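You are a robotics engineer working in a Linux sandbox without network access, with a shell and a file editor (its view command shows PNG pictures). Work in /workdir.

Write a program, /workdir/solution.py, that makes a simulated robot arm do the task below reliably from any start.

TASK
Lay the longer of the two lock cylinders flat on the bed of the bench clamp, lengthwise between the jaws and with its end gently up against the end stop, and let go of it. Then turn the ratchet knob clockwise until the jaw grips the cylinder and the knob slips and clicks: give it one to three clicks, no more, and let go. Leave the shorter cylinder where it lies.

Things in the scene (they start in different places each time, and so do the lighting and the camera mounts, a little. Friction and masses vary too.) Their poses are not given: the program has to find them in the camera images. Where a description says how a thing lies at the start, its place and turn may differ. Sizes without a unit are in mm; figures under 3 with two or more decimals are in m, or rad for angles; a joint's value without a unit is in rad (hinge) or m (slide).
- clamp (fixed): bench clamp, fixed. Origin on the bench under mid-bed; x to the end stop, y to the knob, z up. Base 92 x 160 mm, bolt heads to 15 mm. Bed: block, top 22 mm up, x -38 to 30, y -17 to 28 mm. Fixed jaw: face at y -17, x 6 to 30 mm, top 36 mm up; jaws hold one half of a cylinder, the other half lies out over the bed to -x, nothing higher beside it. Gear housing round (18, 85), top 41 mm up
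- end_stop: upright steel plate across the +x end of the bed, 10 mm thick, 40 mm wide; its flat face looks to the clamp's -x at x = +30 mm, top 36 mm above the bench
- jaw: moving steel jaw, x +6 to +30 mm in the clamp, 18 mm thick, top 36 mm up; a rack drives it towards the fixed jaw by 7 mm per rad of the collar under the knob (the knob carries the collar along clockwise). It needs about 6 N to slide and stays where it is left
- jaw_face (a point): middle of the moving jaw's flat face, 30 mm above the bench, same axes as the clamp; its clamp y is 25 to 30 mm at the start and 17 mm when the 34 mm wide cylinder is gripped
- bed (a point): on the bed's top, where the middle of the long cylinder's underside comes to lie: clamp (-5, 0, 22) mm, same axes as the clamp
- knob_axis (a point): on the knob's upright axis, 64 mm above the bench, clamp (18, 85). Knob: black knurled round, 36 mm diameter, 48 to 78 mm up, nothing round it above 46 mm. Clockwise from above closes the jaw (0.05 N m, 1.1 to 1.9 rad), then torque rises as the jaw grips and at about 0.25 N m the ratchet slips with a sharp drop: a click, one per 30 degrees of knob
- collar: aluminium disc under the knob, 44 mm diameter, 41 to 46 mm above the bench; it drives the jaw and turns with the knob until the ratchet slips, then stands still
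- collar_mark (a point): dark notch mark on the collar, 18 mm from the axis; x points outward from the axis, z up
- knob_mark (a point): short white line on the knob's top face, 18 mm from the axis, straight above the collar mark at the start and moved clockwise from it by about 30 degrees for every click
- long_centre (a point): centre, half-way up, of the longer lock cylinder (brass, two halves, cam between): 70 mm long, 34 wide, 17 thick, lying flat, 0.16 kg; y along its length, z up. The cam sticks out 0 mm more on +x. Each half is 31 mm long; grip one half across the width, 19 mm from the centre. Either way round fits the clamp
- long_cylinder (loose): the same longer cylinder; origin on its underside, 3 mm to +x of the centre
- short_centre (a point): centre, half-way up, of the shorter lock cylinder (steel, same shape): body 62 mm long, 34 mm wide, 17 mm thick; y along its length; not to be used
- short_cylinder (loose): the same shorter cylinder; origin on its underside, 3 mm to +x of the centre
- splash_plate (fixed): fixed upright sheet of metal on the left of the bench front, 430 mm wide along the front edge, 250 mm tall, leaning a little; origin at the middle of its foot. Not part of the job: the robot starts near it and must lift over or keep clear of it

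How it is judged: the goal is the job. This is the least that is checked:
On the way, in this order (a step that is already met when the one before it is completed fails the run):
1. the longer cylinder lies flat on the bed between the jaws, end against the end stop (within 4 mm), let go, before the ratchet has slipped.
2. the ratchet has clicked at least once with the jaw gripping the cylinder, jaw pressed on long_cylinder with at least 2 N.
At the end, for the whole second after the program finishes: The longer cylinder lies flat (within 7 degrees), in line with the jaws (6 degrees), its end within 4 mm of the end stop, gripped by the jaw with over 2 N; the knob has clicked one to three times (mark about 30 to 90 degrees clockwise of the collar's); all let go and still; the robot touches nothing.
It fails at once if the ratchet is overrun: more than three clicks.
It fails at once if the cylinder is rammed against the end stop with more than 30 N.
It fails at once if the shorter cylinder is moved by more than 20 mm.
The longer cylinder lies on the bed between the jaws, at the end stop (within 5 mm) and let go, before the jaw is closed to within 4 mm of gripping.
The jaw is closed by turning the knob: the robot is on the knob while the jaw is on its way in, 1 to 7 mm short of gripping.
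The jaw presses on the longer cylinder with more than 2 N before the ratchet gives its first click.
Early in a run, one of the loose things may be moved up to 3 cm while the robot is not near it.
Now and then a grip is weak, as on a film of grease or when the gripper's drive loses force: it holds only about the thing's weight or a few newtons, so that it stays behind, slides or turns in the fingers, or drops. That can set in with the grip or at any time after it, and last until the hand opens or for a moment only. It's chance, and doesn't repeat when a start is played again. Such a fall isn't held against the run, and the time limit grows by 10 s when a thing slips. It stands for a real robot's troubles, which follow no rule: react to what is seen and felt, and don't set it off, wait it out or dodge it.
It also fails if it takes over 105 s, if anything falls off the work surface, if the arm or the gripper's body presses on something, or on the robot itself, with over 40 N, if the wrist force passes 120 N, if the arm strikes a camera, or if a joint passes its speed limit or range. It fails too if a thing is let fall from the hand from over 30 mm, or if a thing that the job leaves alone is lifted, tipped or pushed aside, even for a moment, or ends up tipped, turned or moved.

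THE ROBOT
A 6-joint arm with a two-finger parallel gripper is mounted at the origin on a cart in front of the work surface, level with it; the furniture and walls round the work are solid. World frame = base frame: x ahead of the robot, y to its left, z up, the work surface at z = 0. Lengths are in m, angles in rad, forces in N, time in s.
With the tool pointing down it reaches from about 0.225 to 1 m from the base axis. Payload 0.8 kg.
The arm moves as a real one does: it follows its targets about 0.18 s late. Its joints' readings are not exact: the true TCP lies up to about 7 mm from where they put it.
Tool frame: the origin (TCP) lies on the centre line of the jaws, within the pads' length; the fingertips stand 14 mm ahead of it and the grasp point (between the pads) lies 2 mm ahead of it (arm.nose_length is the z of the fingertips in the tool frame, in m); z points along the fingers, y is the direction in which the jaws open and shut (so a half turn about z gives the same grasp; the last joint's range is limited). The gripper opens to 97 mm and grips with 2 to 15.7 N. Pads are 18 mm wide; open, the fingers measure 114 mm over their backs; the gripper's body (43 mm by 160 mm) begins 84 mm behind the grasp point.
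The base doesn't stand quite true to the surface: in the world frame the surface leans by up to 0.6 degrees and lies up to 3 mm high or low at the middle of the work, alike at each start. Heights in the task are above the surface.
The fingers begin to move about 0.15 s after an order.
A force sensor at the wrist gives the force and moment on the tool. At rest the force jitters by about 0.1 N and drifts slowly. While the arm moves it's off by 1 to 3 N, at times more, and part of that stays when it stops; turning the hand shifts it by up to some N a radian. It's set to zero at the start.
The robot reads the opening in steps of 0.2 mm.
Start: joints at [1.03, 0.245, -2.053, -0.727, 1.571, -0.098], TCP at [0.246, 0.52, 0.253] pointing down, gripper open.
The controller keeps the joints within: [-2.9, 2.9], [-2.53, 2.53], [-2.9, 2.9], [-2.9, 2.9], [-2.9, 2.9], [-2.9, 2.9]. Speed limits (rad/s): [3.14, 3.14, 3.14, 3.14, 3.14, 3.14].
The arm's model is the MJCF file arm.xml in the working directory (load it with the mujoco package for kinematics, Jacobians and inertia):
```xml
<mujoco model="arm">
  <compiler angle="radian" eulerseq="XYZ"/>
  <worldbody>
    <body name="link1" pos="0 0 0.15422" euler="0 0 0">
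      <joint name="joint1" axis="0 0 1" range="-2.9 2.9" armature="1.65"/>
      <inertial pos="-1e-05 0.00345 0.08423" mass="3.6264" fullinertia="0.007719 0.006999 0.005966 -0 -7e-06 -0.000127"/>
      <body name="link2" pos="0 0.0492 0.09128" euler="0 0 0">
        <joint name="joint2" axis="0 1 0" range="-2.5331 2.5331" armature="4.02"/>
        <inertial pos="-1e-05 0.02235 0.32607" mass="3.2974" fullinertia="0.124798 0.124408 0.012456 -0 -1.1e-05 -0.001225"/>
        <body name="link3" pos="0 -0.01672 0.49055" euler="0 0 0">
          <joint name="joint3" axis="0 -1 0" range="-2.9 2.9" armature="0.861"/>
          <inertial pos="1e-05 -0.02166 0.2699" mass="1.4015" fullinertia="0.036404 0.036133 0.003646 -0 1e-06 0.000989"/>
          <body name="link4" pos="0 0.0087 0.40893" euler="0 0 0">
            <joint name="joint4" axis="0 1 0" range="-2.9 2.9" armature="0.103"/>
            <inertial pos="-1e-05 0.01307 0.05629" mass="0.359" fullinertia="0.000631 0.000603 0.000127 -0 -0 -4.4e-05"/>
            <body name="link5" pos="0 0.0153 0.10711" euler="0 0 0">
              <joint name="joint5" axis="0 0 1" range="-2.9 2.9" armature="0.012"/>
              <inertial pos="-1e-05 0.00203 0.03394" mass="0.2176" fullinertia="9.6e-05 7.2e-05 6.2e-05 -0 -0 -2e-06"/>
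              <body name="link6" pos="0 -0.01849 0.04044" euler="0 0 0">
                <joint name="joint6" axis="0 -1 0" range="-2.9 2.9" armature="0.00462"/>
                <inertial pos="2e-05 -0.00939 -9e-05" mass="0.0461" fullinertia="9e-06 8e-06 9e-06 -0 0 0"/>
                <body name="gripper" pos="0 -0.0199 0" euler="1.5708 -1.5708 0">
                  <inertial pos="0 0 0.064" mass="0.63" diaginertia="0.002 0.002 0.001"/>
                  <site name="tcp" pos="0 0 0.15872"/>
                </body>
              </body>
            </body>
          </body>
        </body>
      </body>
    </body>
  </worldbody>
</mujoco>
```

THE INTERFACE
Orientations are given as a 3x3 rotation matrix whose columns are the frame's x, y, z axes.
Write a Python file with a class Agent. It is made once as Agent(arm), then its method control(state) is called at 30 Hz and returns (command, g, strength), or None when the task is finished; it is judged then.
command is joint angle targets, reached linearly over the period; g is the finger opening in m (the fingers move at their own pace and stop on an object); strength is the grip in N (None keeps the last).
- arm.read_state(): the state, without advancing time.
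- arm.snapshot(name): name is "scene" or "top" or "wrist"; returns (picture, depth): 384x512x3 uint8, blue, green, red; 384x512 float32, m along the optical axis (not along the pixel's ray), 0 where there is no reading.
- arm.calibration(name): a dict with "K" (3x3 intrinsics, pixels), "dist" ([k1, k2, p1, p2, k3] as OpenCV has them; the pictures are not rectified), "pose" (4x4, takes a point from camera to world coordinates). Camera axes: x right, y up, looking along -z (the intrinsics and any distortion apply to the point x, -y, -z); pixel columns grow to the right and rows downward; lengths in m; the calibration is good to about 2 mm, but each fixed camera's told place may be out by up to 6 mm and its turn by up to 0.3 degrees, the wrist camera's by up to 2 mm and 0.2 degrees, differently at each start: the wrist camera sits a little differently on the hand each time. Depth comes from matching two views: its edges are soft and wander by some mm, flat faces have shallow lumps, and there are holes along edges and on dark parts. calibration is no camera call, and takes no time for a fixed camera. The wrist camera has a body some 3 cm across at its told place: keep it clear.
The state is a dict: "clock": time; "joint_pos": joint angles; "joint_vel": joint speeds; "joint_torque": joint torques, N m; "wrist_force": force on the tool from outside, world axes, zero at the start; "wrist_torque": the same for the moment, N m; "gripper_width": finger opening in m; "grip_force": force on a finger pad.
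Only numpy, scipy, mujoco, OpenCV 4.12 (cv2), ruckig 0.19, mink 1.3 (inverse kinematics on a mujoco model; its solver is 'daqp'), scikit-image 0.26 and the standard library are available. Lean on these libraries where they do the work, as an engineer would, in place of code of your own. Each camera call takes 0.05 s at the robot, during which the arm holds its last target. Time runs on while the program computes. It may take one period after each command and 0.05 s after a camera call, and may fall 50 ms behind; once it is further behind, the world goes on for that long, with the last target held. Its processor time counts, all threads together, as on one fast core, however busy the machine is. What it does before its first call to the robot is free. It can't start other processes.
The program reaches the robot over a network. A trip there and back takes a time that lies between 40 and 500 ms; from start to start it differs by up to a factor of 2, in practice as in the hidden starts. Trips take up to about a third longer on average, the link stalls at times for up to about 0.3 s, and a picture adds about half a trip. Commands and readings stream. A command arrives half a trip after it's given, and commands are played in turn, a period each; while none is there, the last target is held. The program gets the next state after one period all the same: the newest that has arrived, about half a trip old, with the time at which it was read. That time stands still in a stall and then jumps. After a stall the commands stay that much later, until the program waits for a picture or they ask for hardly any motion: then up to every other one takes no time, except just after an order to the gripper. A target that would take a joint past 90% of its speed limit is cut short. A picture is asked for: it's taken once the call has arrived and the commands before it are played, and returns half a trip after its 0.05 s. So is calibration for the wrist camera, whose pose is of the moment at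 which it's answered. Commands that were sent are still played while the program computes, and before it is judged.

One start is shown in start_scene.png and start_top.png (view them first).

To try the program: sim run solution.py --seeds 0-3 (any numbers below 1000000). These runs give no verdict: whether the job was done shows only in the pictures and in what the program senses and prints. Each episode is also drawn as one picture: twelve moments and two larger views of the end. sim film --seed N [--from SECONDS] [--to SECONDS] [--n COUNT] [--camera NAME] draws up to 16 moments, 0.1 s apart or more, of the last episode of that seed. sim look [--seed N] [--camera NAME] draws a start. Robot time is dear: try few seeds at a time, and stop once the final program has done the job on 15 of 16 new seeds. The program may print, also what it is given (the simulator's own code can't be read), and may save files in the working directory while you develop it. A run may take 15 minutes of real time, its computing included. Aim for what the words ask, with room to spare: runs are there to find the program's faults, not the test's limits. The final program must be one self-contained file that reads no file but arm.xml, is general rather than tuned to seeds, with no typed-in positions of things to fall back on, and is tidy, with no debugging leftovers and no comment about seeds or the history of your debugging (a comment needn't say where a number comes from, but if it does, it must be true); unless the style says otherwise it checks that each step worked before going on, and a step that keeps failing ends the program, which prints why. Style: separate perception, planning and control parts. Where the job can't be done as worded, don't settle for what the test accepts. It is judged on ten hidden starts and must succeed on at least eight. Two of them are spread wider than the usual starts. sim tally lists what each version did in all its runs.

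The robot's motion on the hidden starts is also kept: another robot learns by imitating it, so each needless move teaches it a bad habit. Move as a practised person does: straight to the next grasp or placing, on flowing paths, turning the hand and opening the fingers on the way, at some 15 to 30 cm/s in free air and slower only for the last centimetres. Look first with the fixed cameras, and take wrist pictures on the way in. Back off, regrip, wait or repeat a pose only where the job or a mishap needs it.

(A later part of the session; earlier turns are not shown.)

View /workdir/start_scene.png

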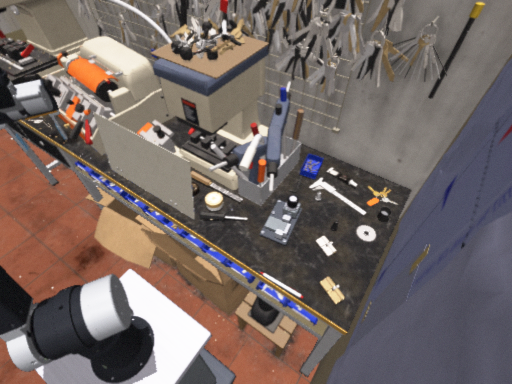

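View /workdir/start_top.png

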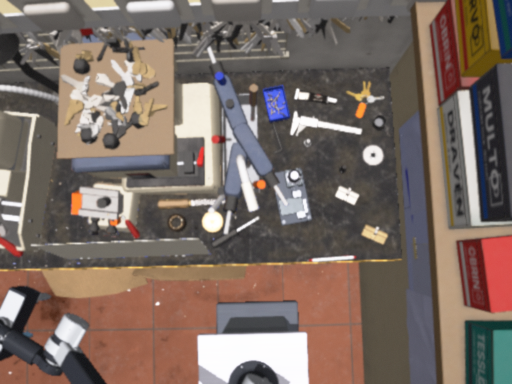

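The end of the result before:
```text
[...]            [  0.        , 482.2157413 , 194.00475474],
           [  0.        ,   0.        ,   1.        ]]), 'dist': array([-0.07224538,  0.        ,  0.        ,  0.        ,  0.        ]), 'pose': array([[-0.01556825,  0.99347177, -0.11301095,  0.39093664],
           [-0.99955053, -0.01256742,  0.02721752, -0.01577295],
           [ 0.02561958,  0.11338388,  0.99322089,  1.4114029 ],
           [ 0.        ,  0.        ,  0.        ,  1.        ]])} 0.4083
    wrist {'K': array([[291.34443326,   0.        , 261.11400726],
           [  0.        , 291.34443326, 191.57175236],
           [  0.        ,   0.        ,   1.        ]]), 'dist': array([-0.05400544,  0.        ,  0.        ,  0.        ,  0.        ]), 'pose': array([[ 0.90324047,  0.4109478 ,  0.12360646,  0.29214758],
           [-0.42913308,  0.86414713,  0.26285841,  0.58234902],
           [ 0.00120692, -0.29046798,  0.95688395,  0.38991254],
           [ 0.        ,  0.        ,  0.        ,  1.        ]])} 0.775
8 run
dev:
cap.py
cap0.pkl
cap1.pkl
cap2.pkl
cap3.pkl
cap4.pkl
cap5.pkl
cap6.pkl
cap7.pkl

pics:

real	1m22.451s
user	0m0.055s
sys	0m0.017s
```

```bash
cd /workdir; cat > dev/common.py <<'E'
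import numpy as np, cv2, pickle
def cloud(depth, cal):
    h,w=depth.shape
    uv=np.stack(np.meshgrid(np.arange(w),np.arange(h)),-1).reshape(-1,1,2).astype(np.float64)
    n=cv2.undistortPoints(uv,cal['K'],cal['dist']).reshape(h,w,2)
    p=np.stack([n[...,0]*depth,-n[...,1]*depth,-depth],-1)
    T=cal['pose']; return p@T[:3,:3].T+T[:3,3]
def project(P,cal):
    T=cal['pose']; p=(P-T[:3,3])@T[:3,:3]
    x=p[...,0]/-p[...,2]; y=p[...,1]/p[...,2]
    f=1+cal['dist'][0]*(x*x+y*y); K=cal['K']
    return np.stack([K[0,0]*x*f+K[0,2],K[1,1]*y*f+K[1,2]],-1)
def ortho(img,cal,z,x0,x1,y0,y1,res):
    xs=np.arange(x1,x0,-res); ys=np.arange(y1,y0,-res)
    P=np.stack([*np.meshgrid(xs,ys,indexing='ij'),np.full((len(xs),len(ys)),z)],-1)
    uv=project(P,cal).astype(np.float32)
    return cv2.remap(img,uv[...,0],uv[...,1],cv2.INTER_LINEAR if img.dtype==np.uint8 else cv2.INTER_NEAREST)
E
cat > dev/v1.py <<'E'
from common import *
A=[];B=[];C=[]
for i in range(8):
    d=pickle.load(open(f'cap{i}.pkl','rb'))
    A.append(ortho(d['top'][0],d['top_cal'],0.02,0.3,0.8,-0.5,0.0,0.0012))
    Z=cloud(d['top'][1],d['top_cal'])[...,2].astype(np.float32); Z[d['top'][1]==0]=-1
    z=ortho(Z,d['top_cal'],0.02,0.3,0.8,-0.5,0.0,0.0012)
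    c=cv2.applyColorMap(np.clip((z+0.01)/0.1*255,0,255).astype(np.uint8),cv2.COLORMAP_TURBO); c[z<-.5]=0;B.append(c)
    C.append(ortho(d['scene'][0],d['scene_cal'],0.02,0.3,0.8,-0.5,0.0,0.0012))
g=lambda A:np.vstack([np.hstack(A[:4]),np.hstack(A[4:])])
cv2.imwrite('a.png',g(A));cv2.imwrite('b.png',g(B));cv2.imwrite('c.png',g(C))
cv2.imwrite('w.png',np.hstack([d['wrist'][0],d['scene'][0],d['top'][0]]))
E
cd dev; python v1.py
```

View /workdir/dev/a.png

View /workdir/dev/b.png

View /workdir/dev/w.png

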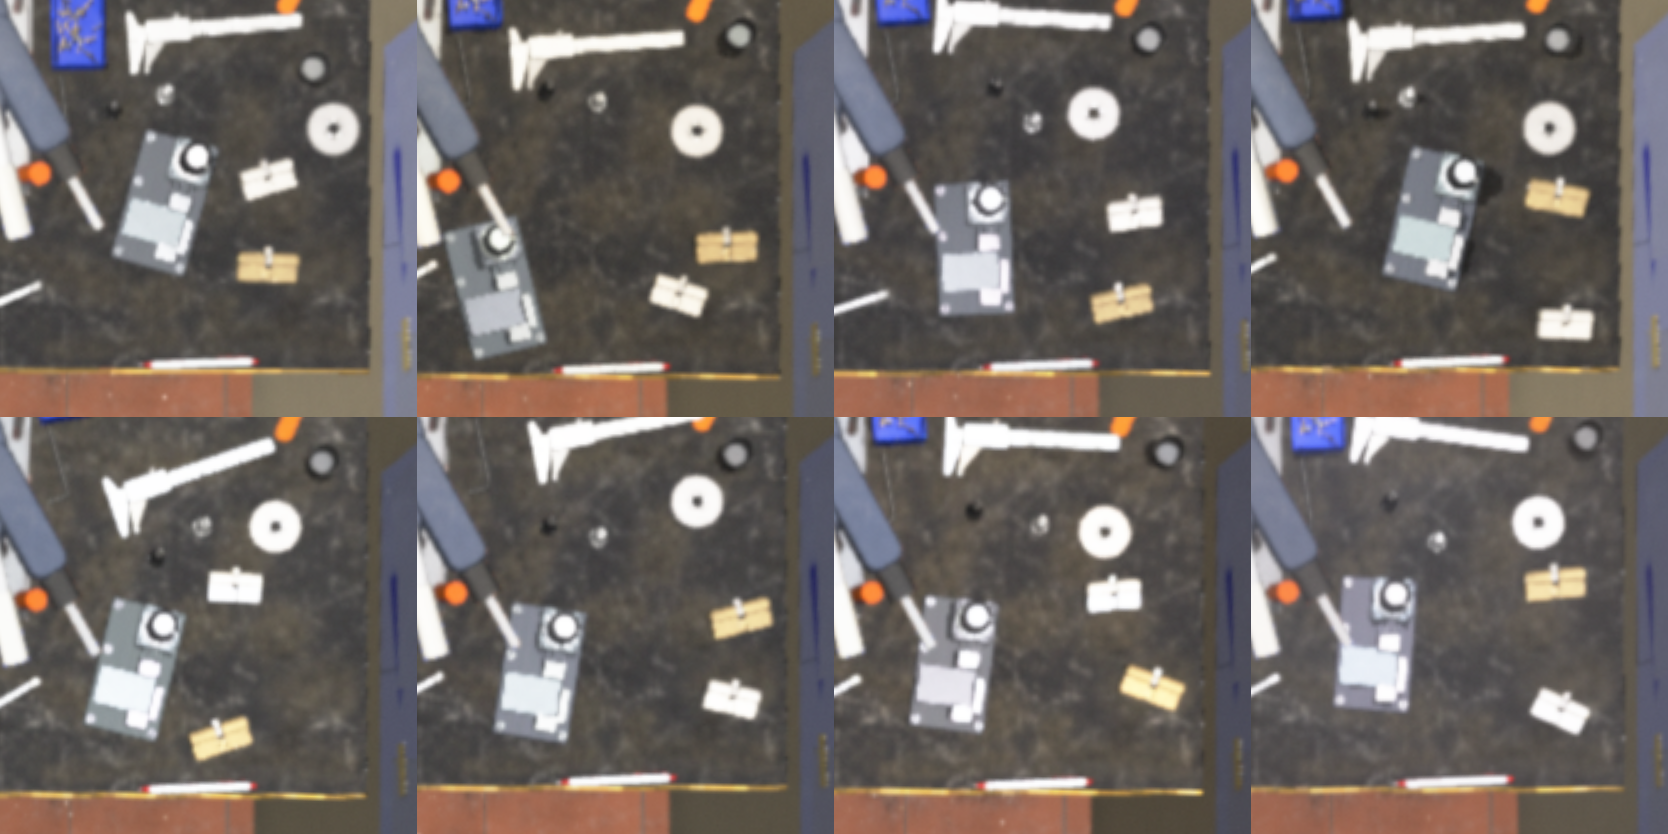

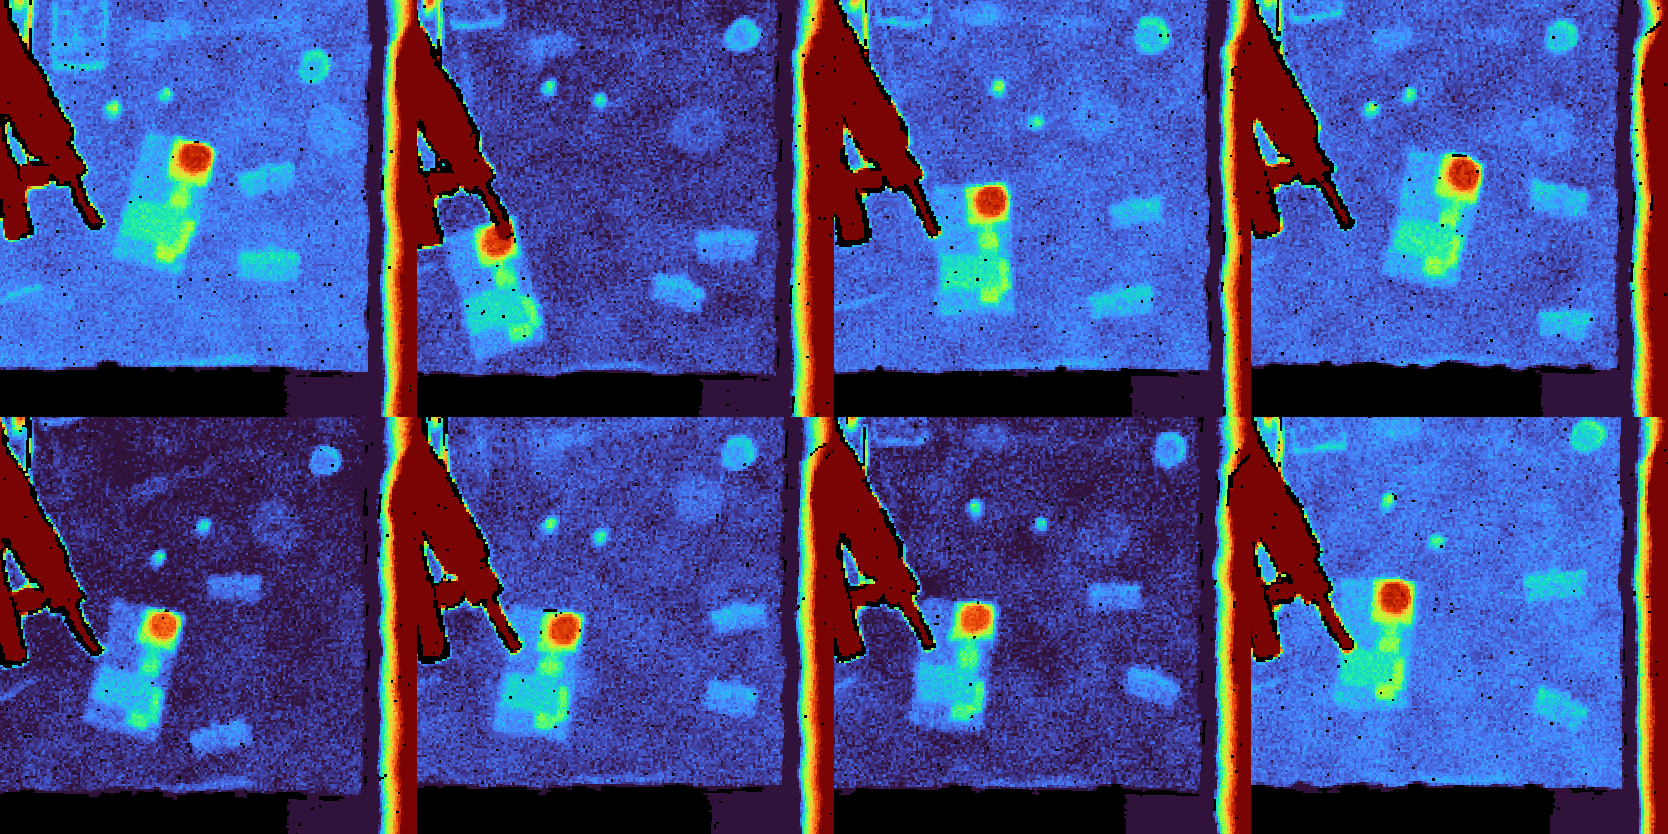

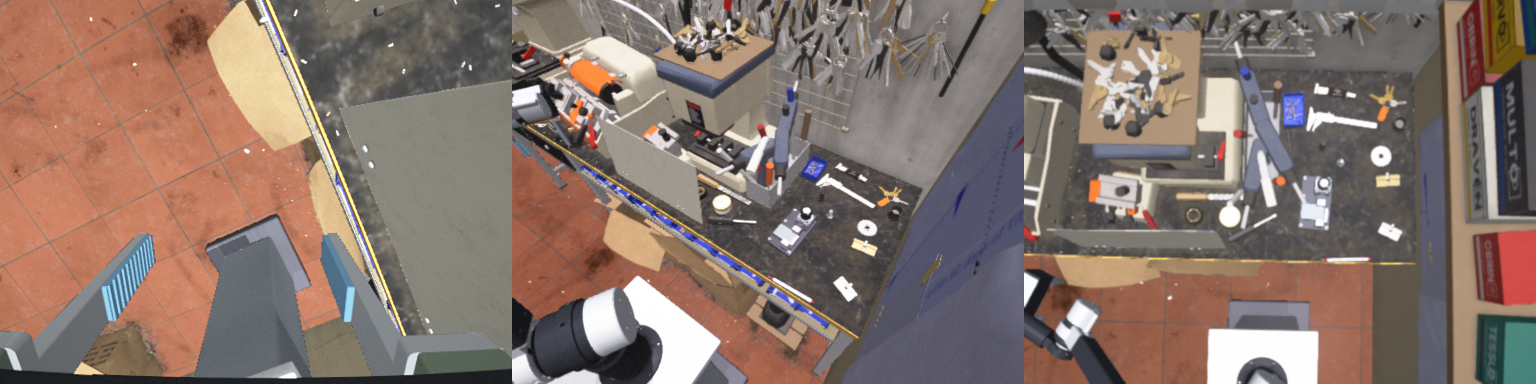

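```bash
cd /workdir/dev; cat > v2.py <<'E'
from common import *
import matplotlib
E
python -c "import matplotlib" ; cat > v2.py <<'E'
from common import *
def view(P,C,ax,ay,rx,ry,res,order):
    w=int((rx[1]-rx[0])/res);h=int((ry[1]-ry[0])/res)
    im=np.full((h,w,3),255,np.uint8)
    for v in np.arange(np.ceil(rx[0]*10)/10,rx[1],.1):
        u=int((v-rx[0])/res);cv2.line(im,(u,0),(u,h),(200,200,200));cv2.putText(im,f'{v:.1f}',(u,12),0,.4,(0,0,0))
    for v in np.arange(np.ceil(ry[0]*10)/10,ry[1],.1):
        u=int((ry[1]-v)/res);cv2.line(im,(0,u),(w,u),(200,200,200));cv2.putText(im,f'{v:.1f}',(0,u),0,.4,(0,0,0))
    for i in np.argsort(order):
        cv2.circle(im,(int((P[i,ax]-rx[0])/res),int((ry[1]-P[i,ay])/res)),1,[int(c) for c in C[i]],-1)
    return im
Ps=[];Cs=[]
d=pickle.load(open('cap1.pkl','rb'))
for n in ['top','scene']:
    P=cloud(d[n][1],d[n+'_cal']);m=d[n][1]>0
    Ps.append(P[m]);Cs.append(d[n][0][m])
P=np.vstack(Ps);C=np.vstack(Cs)
m=(P[:,2]>-0.02)&(P[:,2]<.9)&(P[:,0]>.1)&(P[:,0]<1)
a=view(P[m],cv2.applyColorMap(np.clip(P[m,2]/.6*255,0,255).astype(np.uint8)[:,None],cv2.COLORMAP_TURBO)[:,0],0,1,(0.1,1),(-.6,.7),.0014,P[m,2])
m2=m&(P[:,1]<0.05)&(P[:,1]>-.3)
b=view(P[m2],C[m2],0,2,(0.1,1),(-.05,.6),.0014,-P[m2,1])
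m3=m&(P[:,0]<.85)&(P[:,0]>.42)
c=view(P[m3],C[m3],1,2,(-.6,.3),(-.05,.6),.0014,-P[m3,0])
r=np.vstack([b[:,:640],c[:,:640]]);H=min(len(a),len(r))
cv2.imwrite('a.png',np.hstack([a[:H],r[:H]]))
cv2.imwrite('b.png',cv2.resize(d['scene'][0][60:340,160:440],None,fx=4,fy=4,interpolation=cv2.INTER_CUBIC))
E
python v2.py
```

View /workdir/dev/a.png

View /workdir/dev/b.png

```text
Traceback (most recent call last):
  File "<string>", line 1, in <module>
    import matplotlib
ModuleNotFoundError: No module named 'matplotlib'
```

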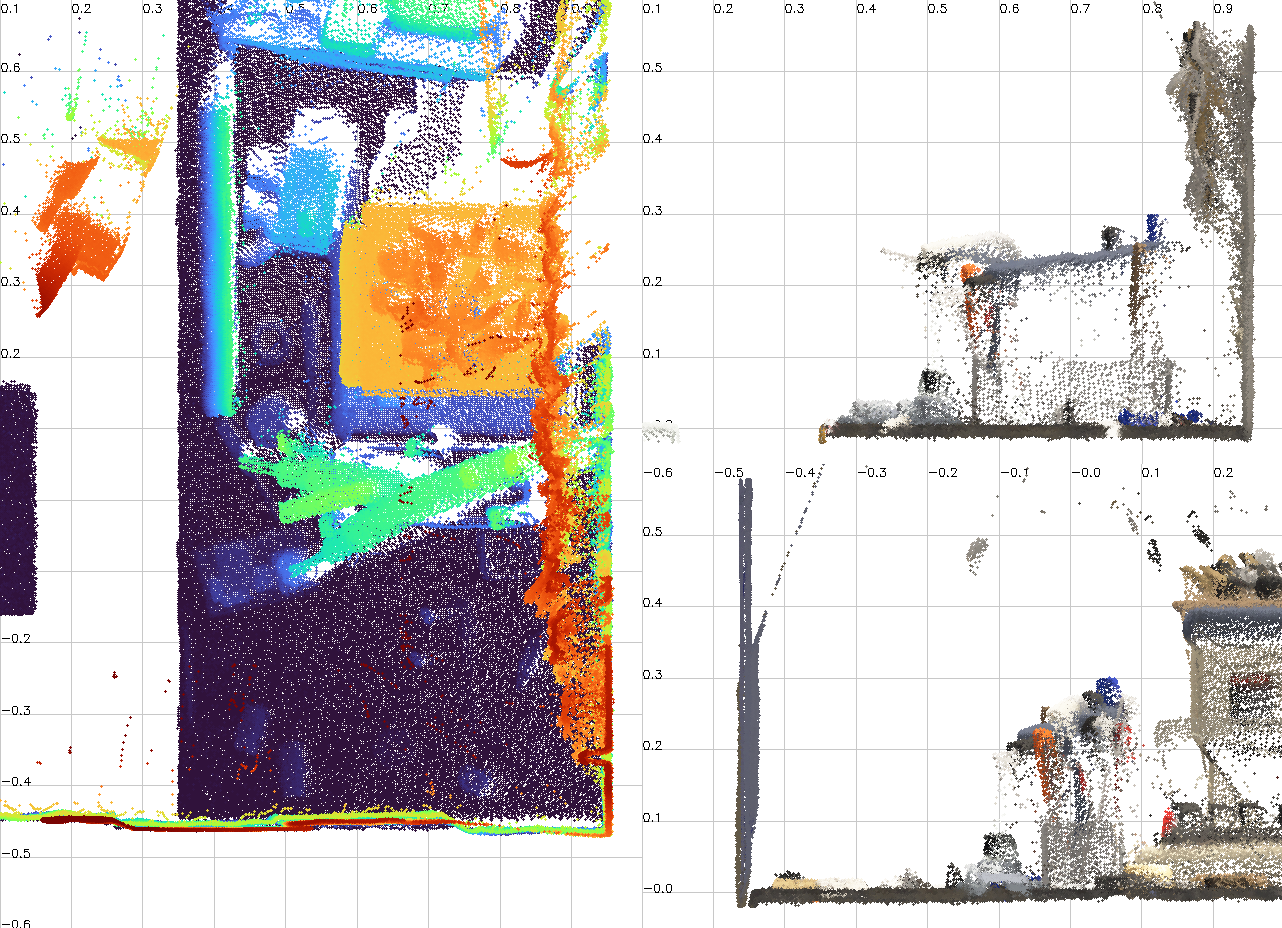

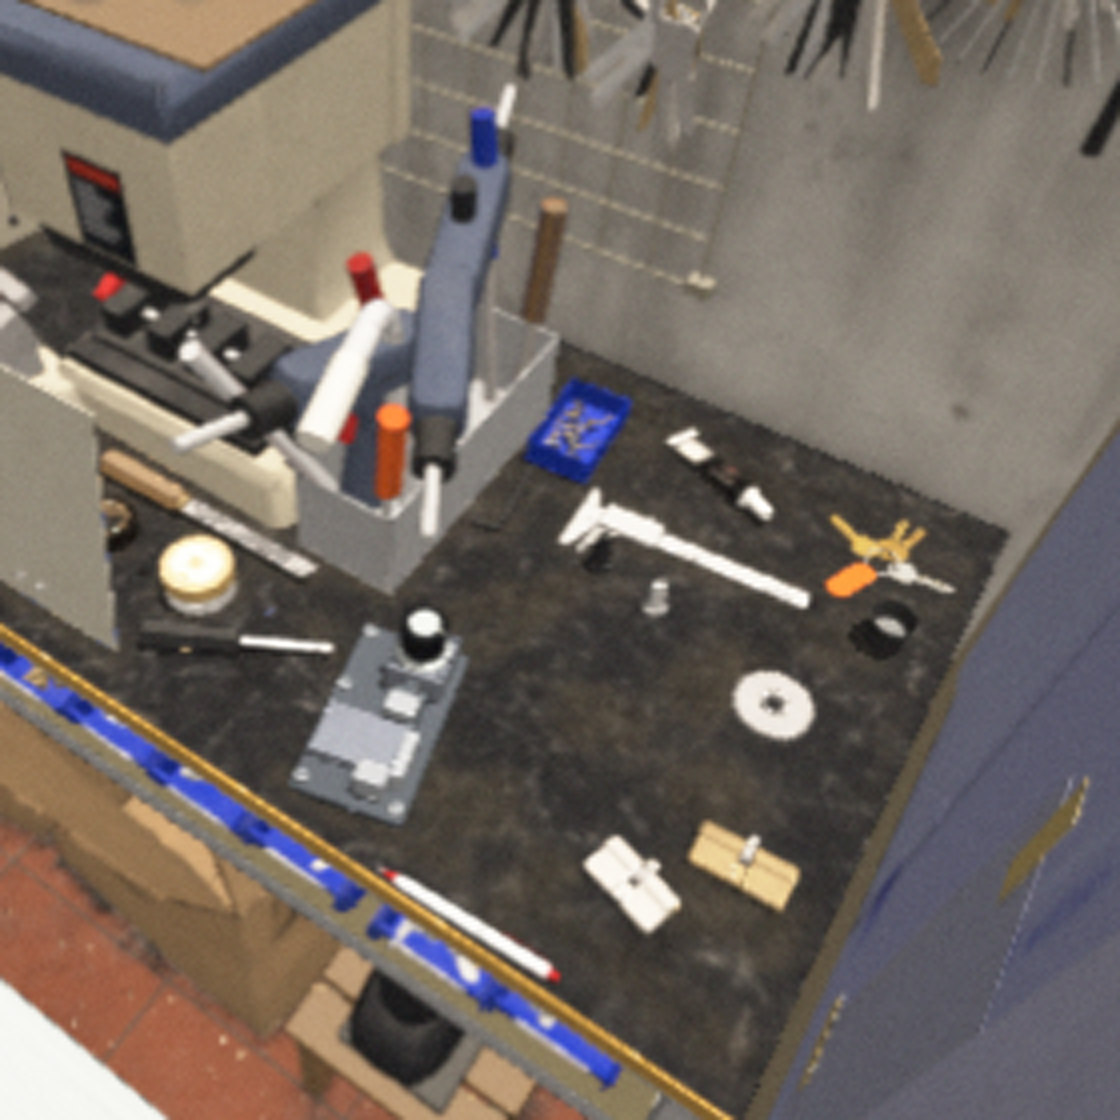

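```bash
cd /workdir; cat > dev/probe.py <<'E'
import numpy as np, pickle, mujoco, mink
class Agent:
    def __init__(s, arm):
        s.arm=arm; s.m=mujoco.MjModel.from_xml_path('arm.xml'); s.c=mink.Configuration(s.m)
        s.t=mink.FrameTask('tcp','site',1,1)
        s.st=arm.read_state(); s.q=s.st['joint_pos'].copy(); s.c.update(s.q)
        T=s.c.get_transform_frame_to_world('tcp','site').as_matrix(); print(T, arm.nose_length)
        cal=arm.calibration('wrist'); print(np.linalg.inv(T)@cal['pose'])
        s.sgn=np.sign((np.linalg.inv(T)@cal['pose'])[0,3])
        x=T[:3,0]*s.sgn
        s.p=np.array([*T[:3,3],np.arctan2(x[1],x[0])]); s.g=0.097; s.log=[];s.pics=[]; s.gen=s.run()
    def ik(s,p):
        x=s.sgn*np.array([np.cos(p[3]),np.sin(p[3]),0]);z=np.array([0,0,-1.]);T=np.eye(4);T[:3,:3]=np.c_[x,np.cross(z,x),z];T[:3,3]=p[:3]
        s.t.set_target(mink.SE3.from_matrix(T))
        for i in range(3): s.c.integrate_inplace(mink.solve_ik(s.c,[s.t],1,'daqp',damping=1e-8),1)
        return s.c.q.copy()
    def mv(s,p,T,guard=None):
        p=np.array(p);a=s.p.copy();n=int(T*30);f0=s.st['wrist_force'].copy()
        for i in range(1,n+1):
            u=i/n; u=u if guard else u**3*(10-15*u+6*u*u); s.p=a+(p-a)*u; s.q=s.ik(s.p); yield
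            if guard and np.linalg.norm(s.st['wrist_force']-f0)>guard: print('contact',s.p,s.st['wrist_force']-f0); return
        if guard: print('no contact',s.p,s.st['wrist_force']-f0)
    def pic(s):
        for i in range(12): yield
        im=s.arm.snapshot('wrist'); s.pics.append((im,s.arm.calibration('wrist'),s.arm.read_state()))
    def run(s):
        yield from s.pic()
        yield from s.mv([.28,.05,.33,1.4],2)
        yield from s.mv([.52,-.26,.16,1.35],2)
        yield from s.pic()
        yield from s.mv([.565,-.345,.10,1.45],1)
        yield from s.pic()
        yield from s.mv([.565,-.345,.06,1.45],1)
        s.g=.06
        yield from s.pic()
        yield from s.mv([.51,-.27,.085,1.35],1)
        yield from s.pic()
        yield from s.mv([.55,-.25,.14,1.35],1)
        yield from s.pic()
        s.g=0
        yield from s.mv([.53,-.25,.31,1.35],1.2)
        yield from s.mv([.6,-.06,.31,1.35],1.2)
        yield from s.pic()
        yield from s.mv([.6,-.06,.27,1.35],.7)
        yield from s.mv([.6,-.06,.215,1.35],4,4)
        yield from s.mv([.6,-.06,.3,1.35],.7)
        pickle.dump((s.pics,s.log),open('/workdir/dev/probe.pkl','wb'))
    def control(s,st):
        s.st=st; s.log.append((st,s.q.copy(),s.p.copy()))
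        try: next(s.gen)
        except StopIteration: return None
        return s.q,s.g,5
E
sim run dev/probe.py --seeds 3; ls pics; cd dev; cat > v3.py <<'E'
from common import *
pics,log=pickle.load(open('probe.pkl','rb'))
A=[]
for (im,d),cal,st in pics[1:]:
    z=cloud(d,cal)[...,2]; c=cv2.applyColorMap(np.clip((z+0.01)/0.1*255,0,255).astype(np.uint8),cv2.COLORMAP_TURBO); c[d==0]=0
    A.append(np.vstack([im,c]))
cv2.imwrite('a.png',np.vstack([np.hstack(A[:3]),np.hstack(A[3:])]))
E
python v3.py
```

View /workdir/dev/a.png

```text
seed 3: ran (23.84 s)
  peaks (forces smoothed over 0.04 s; joint_speed as a share of its limit): {'wrist_N': 1.12, 'joint_speed': 0.42}
  printed:
    [[ 4.28453317e-01  9.03563242e-01 -1.10558021e-03  2.46103037e-01]
     [ 9.03561590e-01 -4.28454670e-01 -1.74597922e-03  5.19123836e-01]
     [-2.05129365e-03 -2.50889229e-04 -9.99997865e-01  2.51731359e-01]
     [ 0.00000000e+00  0.00000000e+00  0.00000000e+00  1.00000000e+00]] 0.014
    [[-7.54415760e-04  9.57478144e-01  2.88504824e-01  7.65720948e-02]
     [ 9.99998655e-01  1.14244557e-03 -1.17659009e-03  1.44851016e-02]
     [-1.45616036e-03  2.88503549e-01 -9.57477719e-01 -1.38344727e-01]
     [ 0.00000000e+00  0.00000000e+00  0.00000000e+00  1.00000000e+00]]
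    no contact [ 0.6   -0.06   0.215  1.35 ] [-0.43029126  0.42280866  0.50545772]
seed 3 drawn, picture: /workdir/pics/film_9_3.png
1 run
film_9_3.png
```

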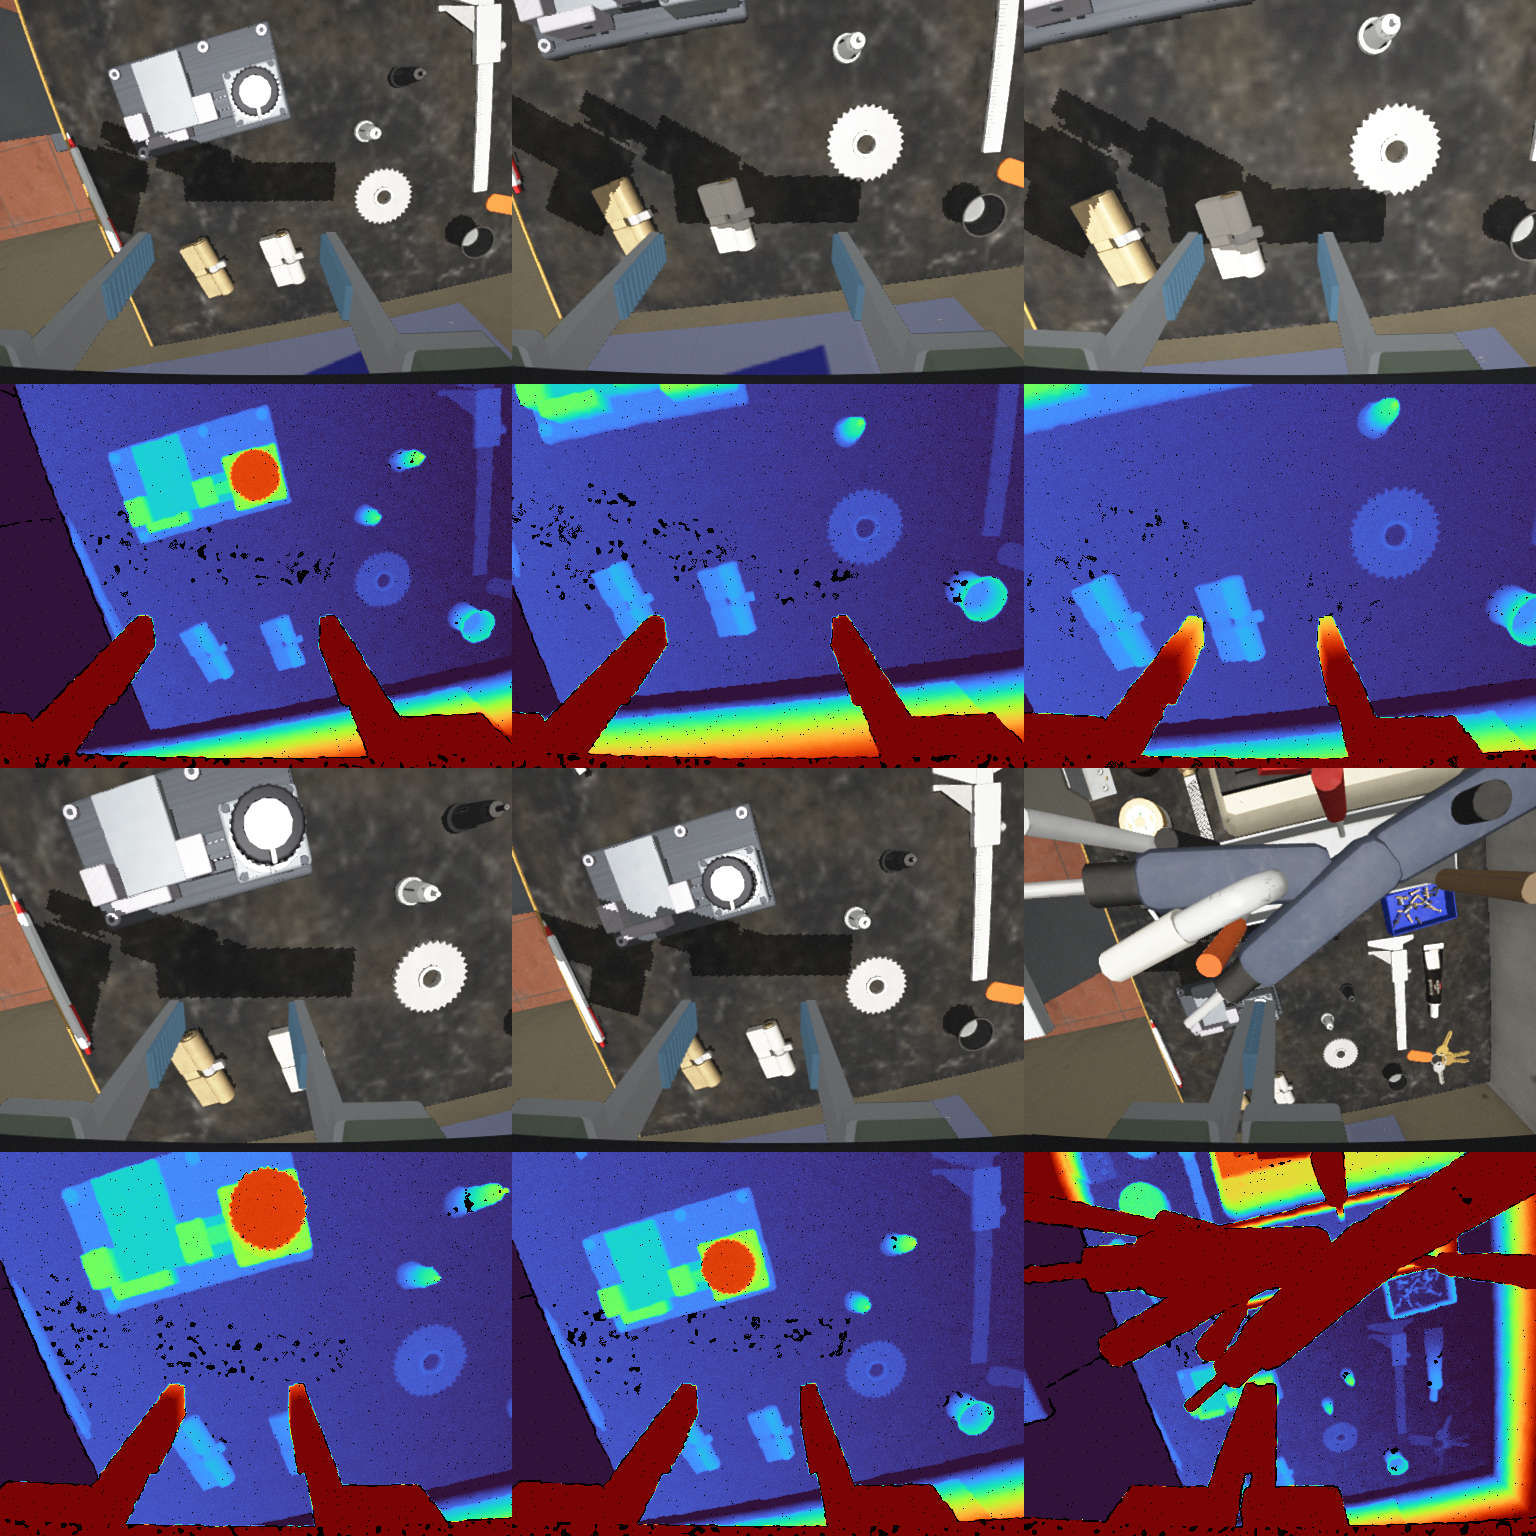

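```bash
cd /workdir/dev; cat > v4.py <<'E'
from common import *
pics,log=pickle.load(open('probe.pkl','rb'))
(im,d),cal,st=pics[-1]
P=cloud(d,cal)[d>0]
m=(np.hypot(P[:,0]-.6,P[:,1]+.06)<.008)&(P[:,2]<.28); print(np.percentile(P[m,2],[0,10,50,90,100]))
for s,q,p in log[::10]: print(round(s['clock'],2),p.round(3),s['wrist_force'].round(2),s['wrist_torque'].round(3),(s['joint_pos']-q).round(4),s['gripper_width'])
for i in range(8):
    d=pickle.load(open(f'cap{i}.pkl','rb'));print(i,d['top_cal']['pose'][:3,3])
E
python v4.py
```

View /workdir/pics/film_9_3.png

```text
[0.22058779 0.22175051 0.22322845 0.22429116 0.22580464]
0.09 [0.246 0.519 0.252 1.128] [ 0.04 -0.08  0.02] [-0.005 -0.006  0.001] [-0.     -0.      0.     -0.     -0.0001 -0.    ] 0.096489
0.42 [0.246 0.519 0.252 1.128] [-0.02  0.05 -0.07] [-0.002  0.004  0.001] [-0.0001 -0.     -0.      0.     -0.      0.    ] 0.096489
1.28 [0.247 0.51  0.253 1.133] [ 0.06 -0.02 -0.04] [ 0.003  0.005 -0.003] [0.0092 0.0161 0.0183 0.0042 0.     0.0144] 0.096489
1.62 [0.252 0.443 0.264 1.172] [-0.59  0.26  0.17] [0.021 0.013 0.004] [ 0.0812  0.1275  0.1247 -0.0031  0.      0.1177] 0.096489
1.94 [0.261 0.314 0.286 1.247] [ 1.21 -1.97 -0.48] [0.029 0.007 0.002] [ 0.2164  0.2661  0.1912 -0.0782  0.      0.2938] 0.096489
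2.28 [0.271 0.173 0.31  1.329] [ 1.61  0.23 -0.13] [-0.002  0.005  0.006] [ 0.3705  0.2926  0.1151 -0.1803  0.      0.4561] 0.096489
2.62 [0.278 0.077 0.325 1.384] [-0.4   0.01 -2.24] [-0.025  0.023  0.003] [ 0.3567  0.1468  0.0162 -0.1361 -0.      0.4166] 0.096489
2.95 [0.28 0.05 0.33 1.4 ] [-0.68 -1.09 -1.04] [-0.037  0.007  0.008] [ 1.306e-01  2.630e-02 -5.700e-03 -3.910e-02 -1.000e-04  1.521e-01] 0.096489
3.26 [0.285 0.044 0.327 1.399] [ 0.13 -0.58 -0.49] [-0.022  0.013 -0.002] [ 0.032  -0.0147 -0.0024  0.0123 -0.      0.0346] 0.096489
3.62 [ 3.190e-01 -1.000e-03  3.020e-01  1.392e+00] [-0.54  0.05 -0.53] [0.012 0.033 0.007] [ 0.1384 -0.1365  0.0122  0.1438  0.      0.1292] 0.096489
3.94 [ 0.385 -0.086  0.256  1.378] [-0.34  1.31  0.76] [0.025 0.022 0.005] [ 0.2024 -0.3112 -0.0274  0.2696  0.      0.1859] 0.096489
4.28 [ 0.457 -0.179  0.204  1.363] [ 1.09 -0.25 -0.12] [0.002 0.017 0.009] [ 0.1446 -0.3379 -0.1425  0.1935  0.      0.1279] 0.096489
4.61 [ 0.506 -0.242  0.17   1.353] [ 0.38  0.32 -0.54] [-0.011 -0.     0.   ] [ 0.0731 -0.2198 -0.1572  0.0635 -0.      0.0618] 0.096489
4.93 [ 0.52 -0.26  0.16  1.35] [ 0.19 -0.05 -1.54] [-0.023 -0.014 -0.001] [ 0.0204 -0.0727 -0.0648  0.0096 -0.      0.0174] 0.096489
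5.28 [ 0.52 -0.26  0.16  1.35] [-0.1  -0.11 -1.13] [ 0.001  0.001 -0.003] [ 0.0009 -0.0049 -0.0045  0.0006 -0.      0.001 ] 0.096489
6.13 [ 0.523 -0.265  0.157  1.356] [ 0.2  -0.   -0.41] [ 0.     0.004 -0.004] [ 0.0048 -0.013  -0.0093  0.0037 -0.      0.0106] 0.096489
6.47 [ 0.545 -0.308  0.126  1.406] [-0.26 -0.17  0.05] [0.019 0.02  0.008] [ 0.0386 -0.1109 -0.0883  0.0216  0.      0.088 ] 0.096489
6.81 [ 0.564 -0.343  0.101  1.448] [ 0.25 -0.09 -0.67] [-0.007  0.024  0.009] [ 0.0323 -0.1    -0.0927  0.0076  0.      0.0794] 0.096489
7.13 [ 0.565 -0.345  0.1    1.45 ] [ 0.97 -0.33 -2.2 ] [-0.028 -0.004  0.002] [ 0.0036 -0.0115 -0.0127  0.0004 -0.0001  0.0113] 0.096489
8.04 [ 0.565 -0.345  0.099  1.45 ] [-0.23 -0.14 -0.48] [-0.005  0.009 -0.003] [ 0.     -0.0015  0.0002  0.0016 -0.     -0.    ] 0.096489
8.38 [ 0.565 -0.345  0.082  1.45 ] [-0.16 -0.47 -0.12] [ 0.005  0.004 -0.001] [ 0.     -0.0306  0.004   0.0338 -0.     -0.0001] 0.096489
8.71 [ 0.565 -0.345  0.062  1.45 ] [ 0.04  0.15 -0.5 ] [ 0.005 -0.003  0.002] [ 0.     -0.0406  0.0066  0.0433 -0.     -0.    ] 0.096489
9.04 [ 0.565 -0.345  0.06   1.45 ] [ 0.04  0.67 -0.79] [0.002 0.011 0.004] [-0.     -0.0074  0.0025  0.0088  0.     -0.    ] 0.096489
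9.89 [ 0.565 -0.345  0.06   1.45 ] [-0.38 -0.2  -0.22] [0.003 0.005 0.004] [-0.0001  0.0003  0.0007  0.0002  0.     -0.0004] 0.05994700000000001
10.23 [ 0.548 -0.321  0.068  1.418] [-0.05 -0.97 -0.15] [-0.015 -0.001 -0.   ] [-0.014   0.0434  0.0715  0.0286  0.     -0.0458] 0.05994700000000001
10.57 [ 0.517 -0.279  0.082  1.362] [-0.1   0.12 -0.6 ] [-0.012 -0.005  0.004] [-0.034   0.0847  0.1279  0.0481 -0.     -0.0873] 0.05994700000000001
10.9 [ 0.51  -0.27   0.085  1.35 ] [-0.92 -0.32 -0.57] [ 0.016  0.021 -0.007] [-0.0134  0.0261  0.0355  0.0132  0.     -0.0275] 0.05994700000000001
11.22 [ 0.51  -0.27   0.085  1.35 ] [-0.12 -0.28 -0.18] [-0.001  0.014 -0.002] [-0.0013  0.0016  0.0018  0.0006  0.     -0.0016] 0.05994700000000001
12.06 [ 0.518 -0.266  0.097  1.35 ] [-0.34 -0.27 -0.85] [-0.002  0.01   0.005] [-0.014   0.0201 -0.0171 -0.0373 -0.     -0.0141] 0.05994700000000001
12.4 [ 0.542 -0.254  0.128  1.35 ] [-0.17 -0.03  0.06] [-0.005  0.02   0.001] [-0.039   0.0516 -0.0609 -0.1059 -0.     -0.0385] 0.05994700000000001
12.72 [ 0.55 -0.25  0.14  1.35] [ 0.55  1.09 -0.13] [-0.003  0.001  0.002] [-0.0174  0.0207 -0.0285 -0.0498  0.     -0.0179] 0.05994700000000001
13.06 [ 0.55 -0.25  0.14  1.35] [-0.13 -0.14 -0.61] [-0.003  0.003 -0.004] [-0.0007  0.0009 -0.0018 -0.0031 -0.     -0.0011] 0.05994700000000001
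13.91 [ 0.548 -0.25   0.153  1.35 ] [-0.12  0.05 -0.79] [-0.005  0.013 -0.003] [ 0.0013  0.0268 -0.0036 -0.0304 -0.      0.0013] 0.05994700000000001
14.24 [ 0.54  -0.25   0.225  1.35 ] [-0.61 -0.53 -2.02] [-0.008  0.009 -0.001] [ 0.0084  0.1416 -0.038  -0.1766 -0.      0.0084] 0.025670000000000002
14.57 [ 0.532 -0.25   0.297  1.35 ] [ 0.19 -1.18 -0.19] [0.005 0.005 0.004] [ 0.0151  0.1354 -0.071  -0.2051  0.      0.0113] 0.00045300000000000006
14.88 [ 0.53 -0.25  0.31  1.35] [-1.06 -0.39  0.71] [0.002 0.013 0.005] [ 0.0094  0.0333 -0.0251 -0.0622 -0.      0.005 ] 0.00045300000000000006
15.23 [ 0.545 -0.21   0.31   1.35 ] [-0.29 -0.47 -0.3 ] [-0.003  0.004 -0.005] [-0.0685  0.005   0.0037 -0.0014 -0.     -0.0706] 0.00045300000000000006
15.57 [ 0.579 -0.117  0.31   1.35 ] [ 0.01 -1.07 -0.67] [-0.033  0.018  0.005] [-1.860e-01 -1.180e-02 -1.260e-02 -3.100e-03 -1.000e-04 -1.807e-01] 0.00045300000000000006
15.91 [ 0.599 -0.062  0.31   1.35 ] [ 0.02 -0.03 -0.98] [0.015 0.008 0.004] [-0.119  -0.0321 -0.0312 -0.0067  0.     -0.1164] 0.00045300000000000006
16.23 [ 0.6  -0.06  0.31  1.35] [ 1.16 -0.42  0.95] [ 0.03   0.002 -0.008] [-0.0156 -0.0109 -0.0053 -0.0011  0.     -0.0155] 0.00045300000000000006
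17.08 [ 0.6   -0.06   0.308  1.35 ] [-0.47 -0.08 -0.48] [-0.007  0.01   0.005] [-0.     -0.0024  0.0028  0.0052  0.     -0.    ] 0.00045300000000000006
17.41 [ 0.6   -0.06   0.278  1.35 ] [-0.61 -0.25 -0.46] [0.002 0.022 0.007] [ 0.     -0.0364  0.0414  0.0771 -0.      0.    ] 0.00045300000000000006
17.73 [ 0.6   -0.06   0.269  1.35 ] [ 1.26 -0.12  0.37] [-0.002  0.009  0.002] [ 0.0001 -0.0187  0.0205  0.0382  0.     -0.    ] 0.00045300000000000006
18.08 [ 0.6   -0.06   0.264  1.35 ] [-0.23 -0.23 -0.31] [-0.006 -0.001 -0.003] [ 0.     -0.0071  0.0067  0.0133 -0.      0.    ] 0.00045300000000000006
18.42 [ 0.6   -0.06   0.259  1.35 ] [-0.07 -0.45 -0.28] [-0.013  0.005 -0.001] [ 0.0001 -0.0072  0.0059  0.0128  0.      0.    ] 0.00045300000000000006
18.75 [ 0.6   -0.06   0.255  1.35 ] [-0.23  0.08 -0.72] [-0.006  0.008  0.001] [ 0.     -0.0071  0.0057  0.0128  0.      0.    ] 0.00045300000000000006
19.07 [ 0.6  -0.06  0.25  1.35] [ 0.14 -0.23 -0.32] [-0.008  0.008  0.001] [ 0.     -0.0074  0.0057  0.0131 -0.      0.    ] 0.00045300000000000006
19.4 [ 0.6   -0.06   0.246  1.35 ] [-0.02 -0.76 -0.25] [-0.002  0.007  0.002] [ 0.     -0.0077  0.0057  0.0134 -0.     -0.    ] 0.00045300000000000006
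19.75 [ 0.6   -0.06   0.241  1.35 ] [ 0.04 -0.31  0.07] [-0.005 -0.003  0.005] [ 0.0001 -0.0074  0.0054  0.0128 -0.     -0.    ] 0.00045300000000000006
20.08 [ 0.6   -0.06   0.237  1.35 ] [-0.21  0.26 -0.39] [ 0.003  0.008 -0.002] [ 0.     -0.0076  0.0052  0.0128 -0.      0.    ] 0.00045300000000000006
20.42 [ 0.6   -0.06   0.232  1.35 ] [-0.48 -0.22 -0.72] [-0.001  0.018 -0.   ] [ 0.     -0.0077  0.0051  0.0128  0.     -0.    ] 0.00045300000000000006
20.73 [ 0.6   -0.06   0.227  1.35 ] [-0.75 -0.3  -0.28] [-0.001  0.007  0.004] [ 0.     -0.0081  0.0053  0.0134 -0.     -0.    ] 0.00045300000000000006
21.08 [ 0.6   -0.06   0.223  1.35 ] [-0.4  -0.16 -0.32] [-0.003  0.     0.005] [-0.     -0.0079  0.0049  0.0128  0.     -0.    ] 0.00045300000000000006
21.42 [ 0.6   -0.06   0.218  1.35 ] [ 0.13 -0.24 -0.1 ] [-0.01   0.006  0.002] [ 0.     -0.008   0.0048  0.0128 -0.      0.    ] 0.00045300000000000006
21.75 [ 0.6   -0.06   0.217  1.35 ] [-0.2   0.   -0.06] [0.002 0.004 0.   ] [ 0.     -0.0026  0.0016  0.0042 -0.     -0.    ] 0.00045300000000000006
22.07 [ 0.6   -0.06   0.276  1.35 ] [ 0.43  0.11 -0.27] [-0.001 -0.021 -0.002] [ 0.      0.0887 -0.0646 -0.1523 -0.     -0.    ] 0.00045300000000000006
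0 [ 0.38987875 -0.01400076  1.41916915]
1 [ 0.38963289 -0.02469552  1.41469649]
2 [ 0.39127249 -0.03262411  1.43848194]
3 [ 0.37604744 -0.03219323  1.44363982]
4 [ 0.39180615 -0.02649196  1.41128513]
5 [ 0.39093664 -0.01577295  1.4114029 ]
6 [ 0.36637365 -0.02627949  1.441419  ]
7 [ 0.37415809 -0.04500232  1.44229614]
```

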